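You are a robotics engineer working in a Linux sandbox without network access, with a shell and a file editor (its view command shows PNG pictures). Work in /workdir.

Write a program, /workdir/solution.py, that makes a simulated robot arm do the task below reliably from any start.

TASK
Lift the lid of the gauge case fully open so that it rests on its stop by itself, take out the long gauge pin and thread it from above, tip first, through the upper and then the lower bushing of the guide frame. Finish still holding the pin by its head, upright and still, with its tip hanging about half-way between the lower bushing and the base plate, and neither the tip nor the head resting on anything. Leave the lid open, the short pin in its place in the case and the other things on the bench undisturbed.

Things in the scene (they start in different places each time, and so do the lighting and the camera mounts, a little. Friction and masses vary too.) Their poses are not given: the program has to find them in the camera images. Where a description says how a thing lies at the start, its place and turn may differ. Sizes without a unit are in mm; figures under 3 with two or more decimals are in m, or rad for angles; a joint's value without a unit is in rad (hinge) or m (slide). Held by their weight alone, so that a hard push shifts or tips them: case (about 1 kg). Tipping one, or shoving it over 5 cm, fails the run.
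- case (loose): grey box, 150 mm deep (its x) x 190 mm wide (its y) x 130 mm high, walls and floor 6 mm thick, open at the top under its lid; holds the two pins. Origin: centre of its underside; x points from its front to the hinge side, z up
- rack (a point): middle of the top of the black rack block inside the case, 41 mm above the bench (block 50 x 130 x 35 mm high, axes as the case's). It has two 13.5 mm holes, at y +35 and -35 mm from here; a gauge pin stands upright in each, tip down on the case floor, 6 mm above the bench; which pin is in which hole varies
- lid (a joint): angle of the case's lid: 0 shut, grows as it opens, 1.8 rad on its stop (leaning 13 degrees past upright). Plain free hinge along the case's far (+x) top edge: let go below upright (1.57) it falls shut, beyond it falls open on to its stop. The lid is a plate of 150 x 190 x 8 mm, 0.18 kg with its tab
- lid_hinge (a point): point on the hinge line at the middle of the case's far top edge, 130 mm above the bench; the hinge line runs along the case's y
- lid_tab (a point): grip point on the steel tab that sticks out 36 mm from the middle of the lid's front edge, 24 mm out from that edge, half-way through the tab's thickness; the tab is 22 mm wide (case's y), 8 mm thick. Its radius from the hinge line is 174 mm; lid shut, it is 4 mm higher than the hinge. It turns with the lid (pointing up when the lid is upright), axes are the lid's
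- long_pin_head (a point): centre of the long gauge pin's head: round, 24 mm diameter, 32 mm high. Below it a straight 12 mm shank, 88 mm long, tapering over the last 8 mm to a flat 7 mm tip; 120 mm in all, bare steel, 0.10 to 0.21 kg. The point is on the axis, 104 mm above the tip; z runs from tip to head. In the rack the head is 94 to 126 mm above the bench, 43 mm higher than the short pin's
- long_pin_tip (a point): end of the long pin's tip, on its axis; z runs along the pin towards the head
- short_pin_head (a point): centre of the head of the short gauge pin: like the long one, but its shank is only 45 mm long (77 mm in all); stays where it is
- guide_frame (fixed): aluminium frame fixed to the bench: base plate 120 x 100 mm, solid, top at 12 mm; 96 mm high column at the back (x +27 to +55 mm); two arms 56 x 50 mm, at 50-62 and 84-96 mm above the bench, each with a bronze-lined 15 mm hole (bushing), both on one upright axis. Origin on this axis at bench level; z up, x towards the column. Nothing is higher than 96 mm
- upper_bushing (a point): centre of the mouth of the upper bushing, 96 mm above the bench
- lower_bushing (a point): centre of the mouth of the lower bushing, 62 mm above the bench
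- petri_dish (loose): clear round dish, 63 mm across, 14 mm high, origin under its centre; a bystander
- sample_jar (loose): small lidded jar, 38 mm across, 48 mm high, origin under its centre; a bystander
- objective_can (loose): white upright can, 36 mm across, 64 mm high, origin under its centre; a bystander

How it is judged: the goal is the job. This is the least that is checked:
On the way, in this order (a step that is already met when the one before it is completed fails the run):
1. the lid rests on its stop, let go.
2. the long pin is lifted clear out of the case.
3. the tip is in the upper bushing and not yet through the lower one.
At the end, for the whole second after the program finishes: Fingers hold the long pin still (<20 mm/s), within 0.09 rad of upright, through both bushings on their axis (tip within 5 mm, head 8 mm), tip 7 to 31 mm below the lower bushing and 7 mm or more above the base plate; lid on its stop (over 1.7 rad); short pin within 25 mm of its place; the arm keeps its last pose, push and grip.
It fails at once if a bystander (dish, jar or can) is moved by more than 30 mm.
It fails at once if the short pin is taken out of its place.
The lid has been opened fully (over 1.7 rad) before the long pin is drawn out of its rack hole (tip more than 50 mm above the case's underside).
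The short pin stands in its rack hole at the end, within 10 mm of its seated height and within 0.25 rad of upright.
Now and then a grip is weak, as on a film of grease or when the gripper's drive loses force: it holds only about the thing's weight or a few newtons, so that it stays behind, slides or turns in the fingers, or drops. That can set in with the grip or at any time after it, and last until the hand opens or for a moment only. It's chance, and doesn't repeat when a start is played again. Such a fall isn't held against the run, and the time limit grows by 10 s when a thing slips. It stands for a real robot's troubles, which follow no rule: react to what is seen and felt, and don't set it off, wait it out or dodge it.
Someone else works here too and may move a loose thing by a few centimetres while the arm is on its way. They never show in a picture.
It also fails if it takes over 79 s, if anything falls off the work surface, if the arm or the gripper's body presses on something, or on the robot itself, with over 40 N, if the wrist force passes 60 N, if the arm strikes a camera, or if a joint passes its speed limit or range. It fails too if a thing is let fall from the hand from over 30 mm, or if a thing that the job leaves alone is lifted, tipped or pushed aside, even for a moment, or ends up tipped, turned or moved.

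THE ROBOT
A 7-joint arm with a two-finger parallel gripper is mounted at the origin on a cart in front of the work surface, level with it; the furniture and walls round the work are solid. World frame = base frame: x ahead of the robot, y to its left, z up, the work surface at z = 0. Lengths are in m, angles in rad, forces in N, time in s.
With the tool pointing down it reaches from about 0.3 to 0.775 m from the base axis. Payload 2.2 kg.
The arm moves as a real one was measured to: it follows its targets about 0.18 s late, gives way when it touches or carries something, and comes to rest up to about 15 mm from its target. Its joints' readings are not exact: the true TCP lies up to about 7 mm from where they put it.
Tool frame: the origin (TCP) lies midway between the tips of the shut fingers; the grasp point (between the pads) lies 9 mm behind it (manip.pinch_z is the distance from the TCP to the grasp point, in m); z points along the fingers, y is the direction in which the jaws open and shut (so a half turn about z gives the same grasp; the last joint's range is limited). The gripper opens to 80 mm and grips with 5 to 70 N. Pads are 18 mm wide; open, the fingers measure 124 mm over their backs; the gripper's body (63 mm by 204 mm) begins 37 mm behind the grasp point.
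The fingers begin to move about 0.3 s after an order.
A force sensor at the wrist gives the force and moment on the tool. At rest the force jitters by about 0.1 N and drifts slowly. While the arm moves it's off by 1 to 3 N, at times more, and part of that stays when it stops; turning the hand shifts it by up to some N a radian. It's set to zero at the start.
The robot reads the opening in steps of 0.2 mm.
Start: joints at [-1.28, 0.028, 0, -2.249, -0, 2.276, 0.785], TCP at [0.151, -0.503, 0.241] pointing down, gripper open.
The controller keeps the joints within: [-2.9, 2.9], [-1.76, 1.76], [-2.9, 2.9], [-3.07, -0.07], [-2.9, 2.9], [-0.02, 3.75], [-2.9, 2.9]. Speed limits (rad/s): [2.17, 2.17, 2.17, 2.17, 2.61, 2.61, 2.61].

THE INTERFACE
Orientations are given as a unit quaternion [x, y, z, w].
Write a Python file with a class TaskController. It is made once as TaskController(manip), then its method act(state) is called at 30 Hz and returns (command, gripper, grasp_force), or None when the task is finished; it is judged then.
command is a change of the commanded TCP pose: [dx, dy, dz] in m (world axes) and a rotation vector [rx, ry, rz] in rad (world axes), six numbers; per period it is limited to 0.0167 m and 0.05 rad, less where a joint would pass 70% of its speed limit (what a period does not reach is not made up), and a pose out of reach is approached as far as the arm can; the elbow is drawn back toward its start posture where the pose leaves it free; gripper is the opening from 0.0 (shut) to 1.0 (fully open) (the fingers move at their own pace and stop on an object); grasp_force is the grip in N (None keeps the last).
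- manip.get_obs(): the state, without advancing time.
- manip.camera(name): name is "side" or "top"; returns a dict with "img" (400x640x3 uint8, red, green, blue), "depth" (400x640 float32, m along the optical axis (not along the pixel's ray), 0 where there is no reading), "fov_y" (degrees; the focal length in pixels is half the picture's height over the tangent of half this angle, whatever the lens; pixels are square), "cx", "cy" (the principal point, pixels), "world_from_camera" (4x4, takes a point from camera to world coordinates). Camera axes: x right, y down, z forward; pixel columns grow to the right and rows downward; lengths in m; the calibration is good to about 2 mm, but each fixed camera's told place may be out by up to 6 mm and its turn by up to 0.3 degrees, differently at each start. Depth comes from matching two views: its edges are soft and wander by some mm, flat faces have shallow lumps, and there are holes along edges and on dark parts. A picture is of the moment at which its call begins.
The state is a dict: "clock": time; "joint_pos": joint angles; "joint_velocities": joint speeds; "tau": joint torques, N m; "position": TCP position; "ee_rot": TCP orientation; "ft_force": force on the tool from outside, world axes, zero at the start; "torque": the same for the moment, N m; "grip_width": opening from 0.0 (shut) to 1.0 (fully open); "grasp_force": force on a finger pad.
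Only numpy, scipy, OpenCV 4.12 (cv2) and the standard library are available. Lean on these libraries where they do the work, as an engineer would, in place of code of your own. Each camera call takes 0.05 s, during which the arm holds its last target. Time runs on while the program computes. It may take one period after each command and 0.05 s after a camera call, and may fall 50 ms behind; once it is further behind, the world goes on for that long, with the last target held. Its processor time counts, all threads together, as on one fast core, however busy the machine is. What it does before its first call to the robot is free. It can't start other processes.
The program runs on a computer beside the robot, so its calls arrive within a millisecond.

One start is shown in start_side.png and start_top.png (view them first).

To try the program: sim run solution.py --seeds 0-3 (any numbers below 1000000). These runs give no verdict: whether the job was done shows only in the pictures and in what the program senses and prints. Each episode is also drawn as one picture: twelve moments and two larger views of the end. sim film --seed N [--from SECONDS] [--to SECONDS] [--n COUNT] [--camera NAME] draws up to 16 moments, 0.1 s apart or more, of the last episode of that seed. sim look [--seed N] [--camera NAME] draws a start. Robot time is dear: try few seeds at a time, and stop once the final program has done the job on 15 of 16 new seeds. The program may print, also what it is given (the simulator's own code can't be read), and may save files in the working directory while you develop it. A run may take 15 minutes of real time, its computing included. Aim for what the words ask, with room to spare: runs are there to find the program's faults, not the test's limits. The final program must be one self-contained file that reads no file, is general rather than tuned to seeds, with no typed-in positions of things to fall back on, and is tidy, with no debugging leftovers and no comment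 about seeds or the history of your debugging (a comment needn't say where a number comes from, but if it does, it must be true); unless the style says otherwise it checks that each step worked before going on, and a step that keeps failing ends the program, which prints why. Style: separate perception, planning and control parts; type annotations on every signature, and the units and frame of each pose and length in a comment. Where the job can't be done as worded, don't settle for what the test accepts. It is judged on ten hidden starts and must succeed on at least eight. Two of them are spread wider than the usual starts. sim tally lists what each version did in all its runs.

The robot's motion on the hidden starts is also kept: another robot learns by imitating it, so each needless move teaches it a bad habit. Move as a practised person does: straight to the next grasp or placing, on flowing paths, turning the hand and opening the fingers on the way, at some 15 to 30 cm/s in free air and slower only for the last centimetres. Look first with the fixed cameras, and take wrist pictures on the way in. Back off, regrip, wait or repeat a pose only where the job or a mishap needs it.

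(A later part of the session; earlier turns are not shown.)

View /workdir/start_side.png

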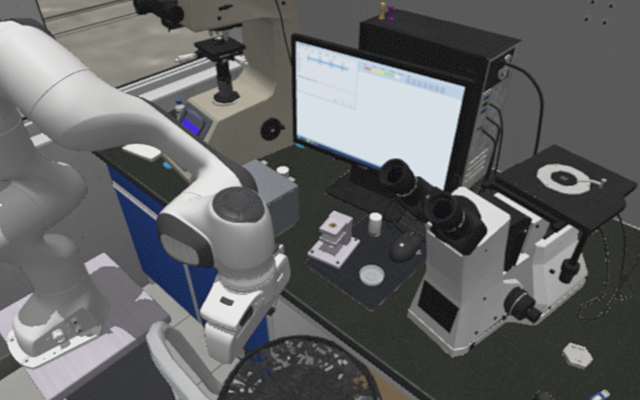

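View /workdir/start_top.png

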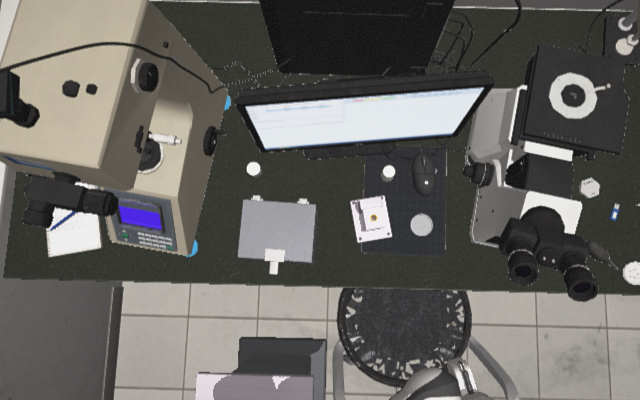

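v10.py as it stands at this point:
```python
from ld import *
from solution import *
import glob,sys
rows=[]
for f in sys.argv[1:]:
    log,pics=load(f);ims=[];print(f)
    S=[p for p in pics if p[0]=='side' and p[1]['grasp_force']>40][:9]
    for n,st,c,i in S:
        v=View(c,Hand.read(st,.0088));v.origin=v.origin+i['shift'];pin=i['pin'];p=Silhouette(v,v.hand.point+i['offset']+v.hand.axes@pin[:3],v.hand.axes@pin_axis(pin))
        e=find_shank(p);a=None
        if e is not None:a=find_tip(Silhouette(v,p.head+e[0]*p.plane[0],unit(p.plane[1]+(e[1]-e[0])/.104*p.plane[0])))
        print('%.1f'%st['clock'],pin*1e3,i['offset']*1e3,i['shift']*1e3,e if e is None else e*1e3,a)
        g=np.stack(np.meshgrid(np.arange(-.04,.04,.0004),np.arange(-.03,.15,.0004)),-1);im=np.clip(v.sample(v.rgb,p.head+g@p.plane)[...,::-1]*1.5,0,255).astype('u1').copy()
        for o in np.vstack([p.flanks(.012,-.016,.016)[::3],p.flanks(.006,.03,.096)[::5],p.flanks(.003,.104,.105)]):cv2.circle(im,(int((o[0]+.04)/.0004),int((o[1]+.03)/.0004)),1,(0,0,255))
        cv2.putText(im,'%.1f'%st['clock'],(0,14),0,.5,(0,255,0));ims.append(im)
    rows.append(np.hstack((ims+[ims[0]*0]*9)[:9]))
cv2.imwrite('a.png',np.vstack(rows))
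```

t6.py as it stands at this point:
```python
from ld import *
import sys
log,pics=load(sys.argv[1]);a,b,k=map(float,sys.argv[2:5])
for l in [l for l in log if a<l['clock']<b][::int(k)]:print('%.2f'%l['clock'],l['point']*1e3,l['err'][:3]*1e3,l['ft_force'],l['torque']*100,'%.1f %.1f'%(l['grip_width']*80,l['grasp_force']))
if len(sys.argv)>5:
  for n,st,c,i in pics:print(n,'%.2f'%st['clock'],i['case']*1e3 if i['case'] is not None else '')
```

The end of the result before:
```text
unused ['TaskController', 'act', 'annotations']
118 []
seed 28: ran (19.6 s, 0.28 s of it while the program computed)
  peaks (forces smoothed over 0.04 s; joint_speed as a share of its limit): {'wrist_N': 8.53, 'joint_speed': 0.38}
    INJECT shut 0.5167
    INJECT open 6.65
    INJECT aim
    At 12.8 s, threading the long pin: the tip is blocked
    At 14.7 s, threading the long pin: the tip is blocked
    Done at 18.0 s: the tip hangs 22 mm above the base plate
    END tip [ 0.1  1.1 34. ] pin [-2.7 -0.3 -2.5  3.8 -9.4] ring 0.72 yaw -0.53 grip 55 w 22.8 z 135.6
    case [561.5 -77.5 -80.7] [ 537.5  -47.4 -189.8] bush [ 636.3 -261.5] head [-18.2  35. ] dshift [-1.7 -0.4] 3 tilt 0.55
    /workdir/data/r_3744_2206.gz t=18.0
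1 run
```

```bash
cd /workdir && sim run solution.py --seeds 100-105 2>&1 | cut -c1-200
```

```text
seed 100: ran (15.57 s)
  peaks (forces smoothed over 0.04 s; joint_speed as a share of its limit): {'wrist_N': 3.75, 'joint_speed': 0.37}
  printed:
    Done at 14.3 s: the tip hangs 21 mm above the base plate
seed 101: ran (15.36 s, 0.06 s of it while the program computed)
  peaks (forces smoothed over 0.04 s; joint_speed as a share of its limit): {'wrist_N': 3.97, 'joint_speed': 0.37}
  printed:
    Done at 14.1 s: the tip hangs 22 mm above the base plate
seed 102: ran (15.58 s, 0.05 s of it while the program computed)
  peaks (forces smoothed over 0.04 s; joint_speed as a share of its limit): {'wrist_N': 3.53, 'joint_speed': 0.37}
  printed:
    Done at 14.3 s: the tip hangs 22 mm above the base plate
seed 103: ran (15.17 s)
  peaks (forces smoothed over 0.04 s; joint_speed as a share of its limit): {'wrist_N': 3.57, 'joint_speed': 0.36}
  printed:
    Done at 13.9 s: the tip hangs 21 mm above the base plate
seed 104: ran (15.77 s)
  peaks (forces smoothed over 0.04 s; joint_speed as a share of its limit): {'wrist_N': 4.67, 'joint_speed': 0.37}
  printed:
    Done at 14.5 s: the tip hangs 21 mm above the base plate
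seed 105: ran (15.23 s)
  peaks (forces smoothed over 0.04 s; joint_speed as a share of its limit): {'wrist_N': 3.36, 'joint_speed': 0.37}
  printed:
    Done at 13.9 s: the tip hangs 22 mm above the base plate
seed 100 drawn, picture: /workdir/pics/film_57_100.png
seed 101 drawn, picture: /workdir/pics/film_57_101.png
seed 102 drawn, picture: /workdir/pics/film_57_102.png
seed 103 drawn, picture: /workdir/pics/film_57_103.png
seed 104 drawn, picture: /workdir/pics/film_57_104.png
seed 105 drawn, picture: /workdir/pics/film_57_105.png
6 run
```

View /workdir/pics/film_57_104.png

```bash
cd /workdir && sim run solution.py --seeds 106-110 2>&1 | cut -c1-200
```

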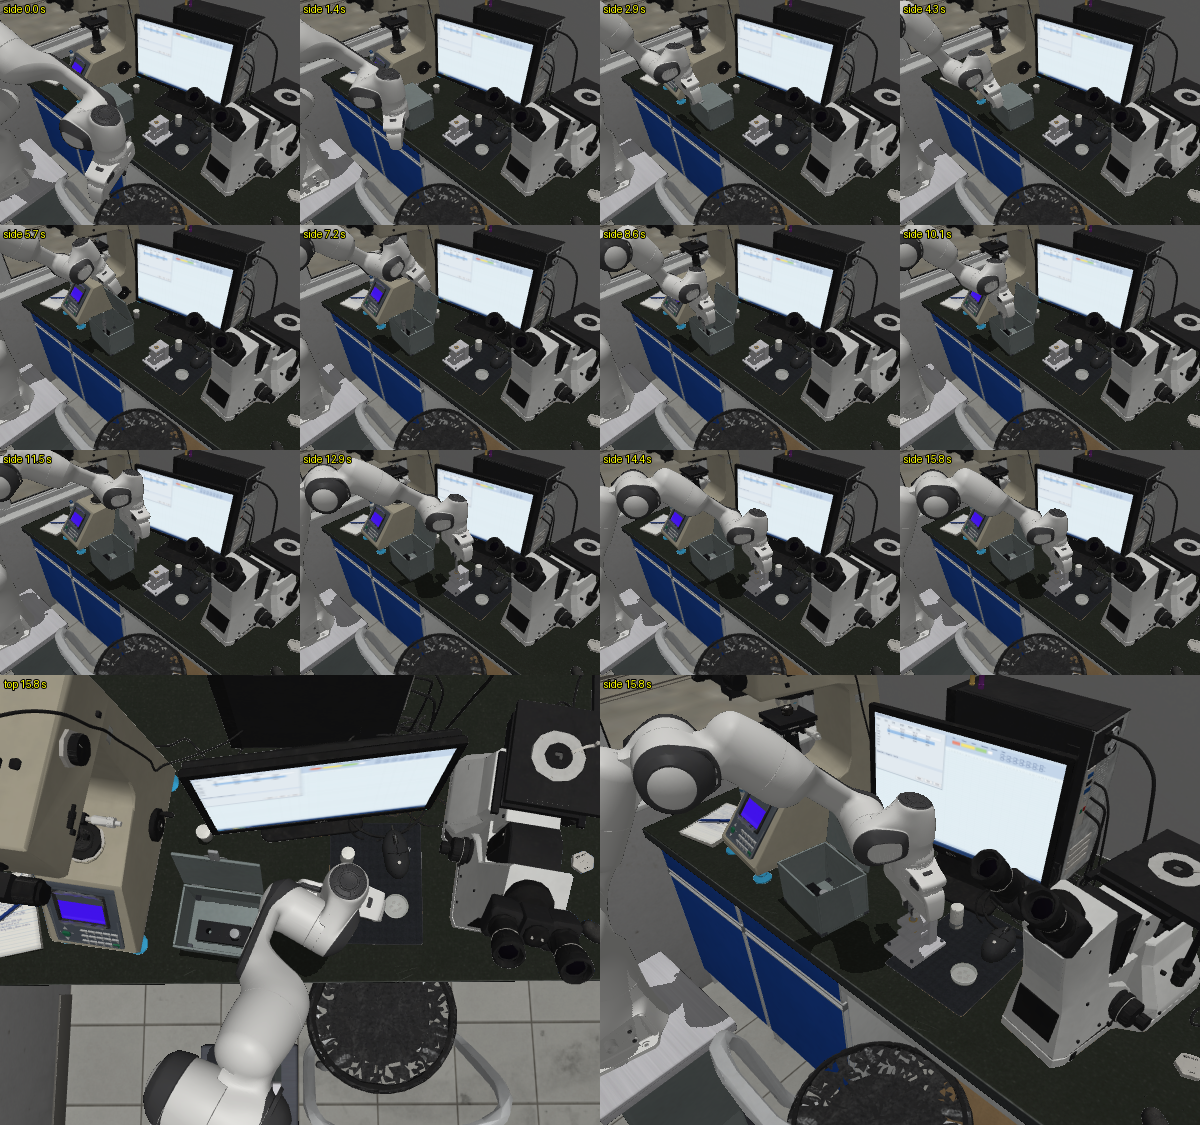

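```text
seed 106: ran (15.67 s, 0.1 s of it while the program computed)
  peaks (forces smoothed over 0.04 s; joint_speed as a share of its limit): {'wrist_N': 4.0, 'joint_speed': 0.37}
  printed:
    Done at 14.4 s: the tip hangs 22 mm above the base plate
seed 107: ran (15.72 s, 0.05 s of it while the program computed)
  peaks (forces smoothed over 0.04 s; joint_speed as a share of its limit): {'wrist_N': 3.87, 'joint_speed': 0.37}
  printed:
    Done at 14.4 s: the tip hangs 22 mm above the base plate
seed 108: ran (26.55 s, 0.05 s of it while the program computed)
  peaks (forces smoothed over 0.04 s; joint_speed as a share of its limit): {'wrist_N': 7.88, 'joint_speed': 0.38}
  printed:
    At 9.8 s: the grip is weak, gripping again
    At 15.8 s, threading the long pin: the tip is blocked
    At 17.9 s, threading the long pin: the tip is blocked
    Done at 25.2 s: the tip hangs 19 mm above the base plate
seed 109: ran (15.63 s, 0.07 s of it while the program computed)
  peaks (forces smoothed over 0.04 s; joint_speed as a share of its limit): {'wrist_N': 4.05, 'joint_speed': 0.37}
  printed:
    Done at 14.3 s: the tip hangs 21 mm above the base plate
seed 110: ran (17.97 s)
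  peaks (forces smoothed over 0.04 s; joint_speed as a share of its limit): {'wrist_N': 3.37, 'joint_speed': 0.36}
  printed:
    At 9.6 s: the grip is weak, gripping again
    Done at 16.7 s: the tip hangs 21 mm above the base plate
seed 106 drawn, picture: /workdir/pics/film_62_106.png
seed 107 drawn, picture: /workdir/pics/film_62_107.png
seed 108 drawn, picture: /workdir/pics/film_62_108.png
seed 109 drawn, picture: /workdir/pics/film_62_109.png
seed 110 drawn, picture: /workdir/pics/film_62_110.png
5 run
```

View /workdir/pics/film_62_108.png

```bash
cd /workdir && sim run solution.py --seeds 111-115 2>&1 | cut -c1-200
```

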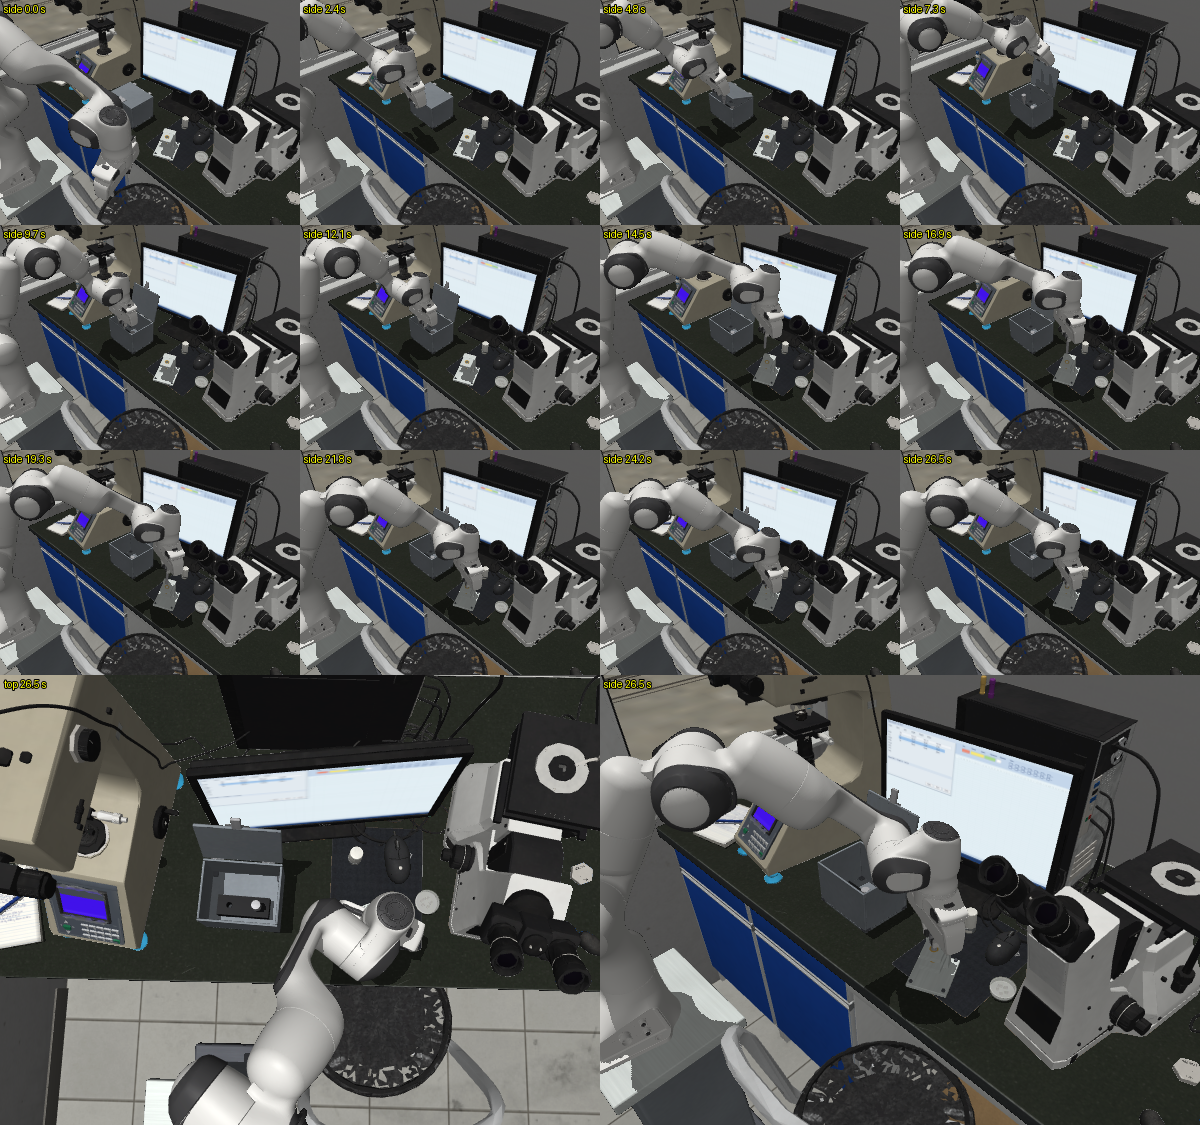

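```text
seed 111: ran (22.82 s, 0.06 s of it while the program computed)
  peaks (forces smoothed over 0.04 s; joint_speed as a share of its limit): {'wrist_N': 4.36, 'joint_speed': 0.38}
  printed:
    At 18.1 s, threading the long pin: the pin has slid in the fingers
    Done at 21.5 s: the tip hangs 19 mm above the base plate
seed 112: ran (16.03 s)
  peaks (forces smoothed over 0.04 s; joint_speed as a share of its limit): {'wrist_N': 3.38, 'joint_speed': 0.35}
  printed:
    Done at 14.7 s: the tip hangs 21 mm above the base plate
seed 113: ran (17.47 s, 0.11 s of it while the program computed)
  peaks (forces smoothed over 0.04 s; joint_speed as a share of its limit): {'wrist_N': 4.09, 'joint_speed': 0.36}
  printed:
    At 9.8 s: the grip is weak, gripping again
    Done at 16.2 s: the tip hangs 21 mm above the base plate
seed 114: ran (19.37 s)
  peaks (forces smoothed over 0.04 s; joint_speed as a share of its limit): {'wrist_N': 4.38, 'joint_speed': 0.36}
  printed:
    Done at 18.1 s: the tip hangs 19 mm above the base plate
seed 115: ran (21.75 s)
  peaks (forces smoothed over 0.04 s; joint_speed as a share of its limit): {'wrist_N': 5.08, 'joint_speed': 0.38}
  printed:
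    At 17.0 s, threading the long pin: the pin has slid in the fingers
    Done at 20.4 s: the tip hangs 19 mm above the base plate
seed 111 drawn, picture: /workdir/pics/film_67_111.png
seed 112 drawn, picture: /workdir/pics/film_67_112.png
seed 113 drawn, picture: /workdir/pics/film_67_113.png
seed 114 drawn, picture: /workdir/pics/film_67_114.png
seed 115 drawn, picture: /workdir/pics/film_67_115.png
5 run
```

```bash
cd /workdir && sim run d.py --seeds 111,114,115 2>&1 | grep -v -e drawn -e printed | cut -c1-220
```

```text
seed 111: ran (19.7 s, 0.22 s of it while the program computed)
  peaks (forces smoothed over 0.04 s; joint_speed as a share of its limit): {'wrist_N': 4.44, 'joint_speed': 0.38}
    Done at 18.1 s: the tip hangs 20 mm above the base plate
    END tip [-1.2  0.6 32. ] pin [-0.5  0.  -3.6 -4.   0. ] ring 1.01 yaw -0.27 grip 55 w 22.8 z 133.3
    case [607.7 -75.6  59.2] [608.5 -75.8  57.5] bush [ 585.2 -278.5] head [-19.3 -35. ] dshift [ 3.1 -1.3] 3 tilt 0.55
    /workdir/data/r_4092_2305.gz t=18.1
seed 114: ran (15.54 s, 0.23 s of it while the program computed)
  peaks (forces smoothed over 0.04 s; joint_speed as a share of its limit): {'wrist_N': 4.38, 'joint_speed': 0.36}
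    Done at 14.0 s: the tip hangs 21 mm above the base plate
    END tip [ 0.2  0.8 33. ] pin [ -1.3   0.3  -2.2 -14.6   1.3] ring 0.96 yaw -0.35 grip 55 w 22.8 z 135.4
    case [574.4 -62.8 179.5] [575.  -62.2 171.9] bush [ 493.7 -325.7] head [-18.8 -35. ] dshift [ 0.7 -0.4] 3 tilt 0.55
    /workdir/data/r_3890_2264.gz t=14.0
seed 115: ran (15.66 s, 0.21 s of it while the program computed)
  peaks (forces smoothed over 0.04 s; joint_speed as a share of its limit): {'wrist_N': 3.53, 'joint_speed': 0.38}
    Done at 14.1 s: the tip hangs 22 mm above the base plate
    END tip [ 0.4  0.1 33.5] pin [-0.4 -0.5 -3.6  2.  -3. ] ring 1.05 yaw -0.30 grip 55 w 22.8 z 134.1
    case [534.6  -3.8 -19.2] [537.   -4.1 -14.5] bush [ 494.9 -266.6] head [-20.5 -35. ] dshift [ 0.5 -0.6] 3 tilt 0.55
    /workdir/data/r_3865_2257.gz t=14.1
3 run
```

```bash
cd /workdir && python v10.py data/r_4092_2305.gz data/r_3890_2264.gz data/r_3865_2257.gz; python t6.py data/r_4092_2305.gz 11.5 16 4 | cut -c1-200; sim film --seed 111 --from 12 --to 18 --n 8 | tail -1
```

View /workdir/a.png

```text
data/r_4092_2305.gz
11.55 [ 586.1 -238.3  267.7] [ 1.9 -1.9  0.8] [-0.5 -0.1 -2. ] [-7.  -0.3 -1.5] 22.8 54.8
11.73 [ 586.6 -270.2  262.2] [ 2.1 -0.5  1.5] [-0.7 -0.6 -1.1] [-17.1   3.5  -1.4] 22.8 54.8
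11.92 [ 586.2 -280.1  249.9] [1.  0.8 1. ] [-0.8  0.5 -1. ] [-7.1  4.1 -1.6] 22.8 54.8
12.05 [ 586.4 -280.   236.5] [0.4 0.6 0.6] [-0.7  1.  -1.5] [-1.6  2.1 -0.3] 22.8 54.8
12.18 [ 586.3 -279.2  221.4] [ 0.6 -0.3  1.4] [-1.1  2.2 -1.7] [-0.2  2.2 -0.2] 22.8 54.8
12.32 [ 586.3 -278.7  209.6] [ 0.6 -0.7  1.7] [-1.   2.1 -1.4] [-0.7  1.5 -1.3] 22.8 54.8
12.45 [ 586.4 -279.2  202.7] [ 0.5 -0.3  1.1] [-0.9  1.6 -1.4] [-1.1  1.6 -1.4] 22.8 54.8
12.58 [ 586.9 -279.9  199.3] [-0.   0.4 -0. ] [-1.1  0.9 -1.5] [-1.3  1.4 -1.4] 22.8 54.8
12.72 [ 587.2 -280.   196.3] [-0.4  0.5 -0.4] [-1.   1.6 -0.5] [-2.4  1.4 -0.8] 22.8 54.8
12.85 [ 587.  -279.5  191.4] [-0.1  0.1 -0.1] [-1.2  1.1 -0.4] [-0.2 10.7 -0.7] 22.8 54.8
12.98 [ 586.2 -279.4  185.8] [ 0.7 -0.1  0.2] [-1.5  1.3 -1.1] [-0.1 13.6 -1.3] 22.8 54.8
13.12 [ 586.2 -279.5  180.5] [0.6 0.  0.2] [-1.3  1.8 -1.1] [-0.1 13.2 -0.2] 22.8 54.8
13.25 [ 586.3 -279.5  175.3] [0.5 0.  0.1] [-0.6  2.2 -0.9] [-0.6 15.6 -1.1] 22.8 54.8
13.38 [ 586.4 -279.5  170. ] [0.4 0.1 0. ] [-1.6  1.4 -1. ] [-0.3 16.8 -1.1] 22.8 54.8
13.52 [ 586.5 -279.6  164.7] [ 0.3  0.1 -0. ] [-2.   1.8 -0.8] [-0.8 18.8 -0.4] 22.8 54.8
13.65 [ 586.6 -279.6  159.4] [ 0.3  0.2 -0. ] [-1.1  1.4 -0.4] [-1.4 21.6 -0.5] 22.8 54.8
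13.78 [ 586.7 -279.7  154.1] [ 0.2  0.3 -0. ] [-1.5  2.  -1.5] [-0.1 23.2 -0.7] 22.8 54.8
13.92 [ 586.8 -279.8  148.8] [ 0.1  0.3 -0.1] [-1.8  1.4 -0.6] [-0.2 25.8 -0.6] 22.8 54.8
14.05 [ 586.9 -279.9  143.4] [-0.   0.4 -0.1] [-1.9  1.4 -1. ] [-0.4 28.1 -0.7] 22.8 54.8
14.18 [ 586.9 -279.9  138.3] [-0.1  0.5 -0.1] [-2.   1.6 -1.3] [ 1.2 30.3 -0.1] 22.8 54.8
14.32 [ 587.  -279.9  134. ] [-0.1  0.5 -0.2] [-1.8  1.3 -0.9] [ 0.9 31.5 -0.1] 22.8 54.8
14.45 [ 587.  -279.9  131.2] [-0.1  0.5 -0.3] [-2.2  1.7 -1.1] [ 0.2 30.1 -0.7] 22.8 54.8
14.58 [ 586.9 -279.9  130.2] [-0.1  0.4 -0.7] [-1.8  1.5 -1.1] [-3.5 25.1 -0.7] 22.8 54.8
14.72 [ 586.9 -279.9  130.2] [-0.1  0.4 -1. ] [-1.8  1.6 -1.1] [-5.7 25.  -0.9] 22.8 54.8
14.85 [ 586.9 -279.9  130.2] [-0.1  0.4 -1. ] [-1.6  1.6 -1.1] [-6.1 25.2 -0.3] 22.8 54.8
14.98 [ 586.9 -279.9  130.1] [-0.   0.4 -1. ] [-1.5  1.5 -1.1] [-6.1 26.6 -1.2] 22.8 54.9
15.12 [ 587.  -279.8  129. ] [-0.2  0.4 -0.5] [-2.3  2.   0.1] [-0.1 41.3 -0. ] 22.8 54.8
15.25 [ 587.  -279.8  123.9] [-0.2  0.4  0.6] [-2.2  1.5 -0.4] [-1.9 38.4 -0.2] 22.8 54.8
15.38 [ 587.  -279.8  117.2] [-0.2  0.3  1.2] [-1.8  1.5 -1.4] [ 0.1 33.  -0.3] 22.8 54.8
15.52 [ 587.  -279.7  113.2] [-0.2  0.2  0.8] [-2.1  1.6 -1.3] [-1.7 29.4 -0.1] 22.8 54.8
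15.65 [ 587.  -279.6  112.8] [-0.2  0.1  0.2] [-2.2  1.5 -1.3] [-3.1 29.2 -0.8] 22.8 54.8
15.78 [ 587.  -279.6  112.8] [-0.2  0.1  0.2] [-2.   1.2 -1.1] [-4.5 29.3 -0.5] 22.8 54.8
15.92 [ 587.  -279.6  112.8] [-0.2  0.1  0.2] [-2.1  1.4 -1.1] [-5.  29.4 -0.8] 22.8 54.8
picture: /workdir/pics/part_2_111.png
Traceback (most recent call last):
  File "/workdir/v10.py", line 11, in <module>
    if e is not None:a=find_tip(Silhouette(v,p.head+e[0]*p.plane[0],unit(p.plane[1]+(e[1]-e[0])/.104*p.plane[0])))
                                                    ~~~~^~~~~~~~~~~
ValueError: operands could not be broadcast together with shapes (2,) (3,)
```

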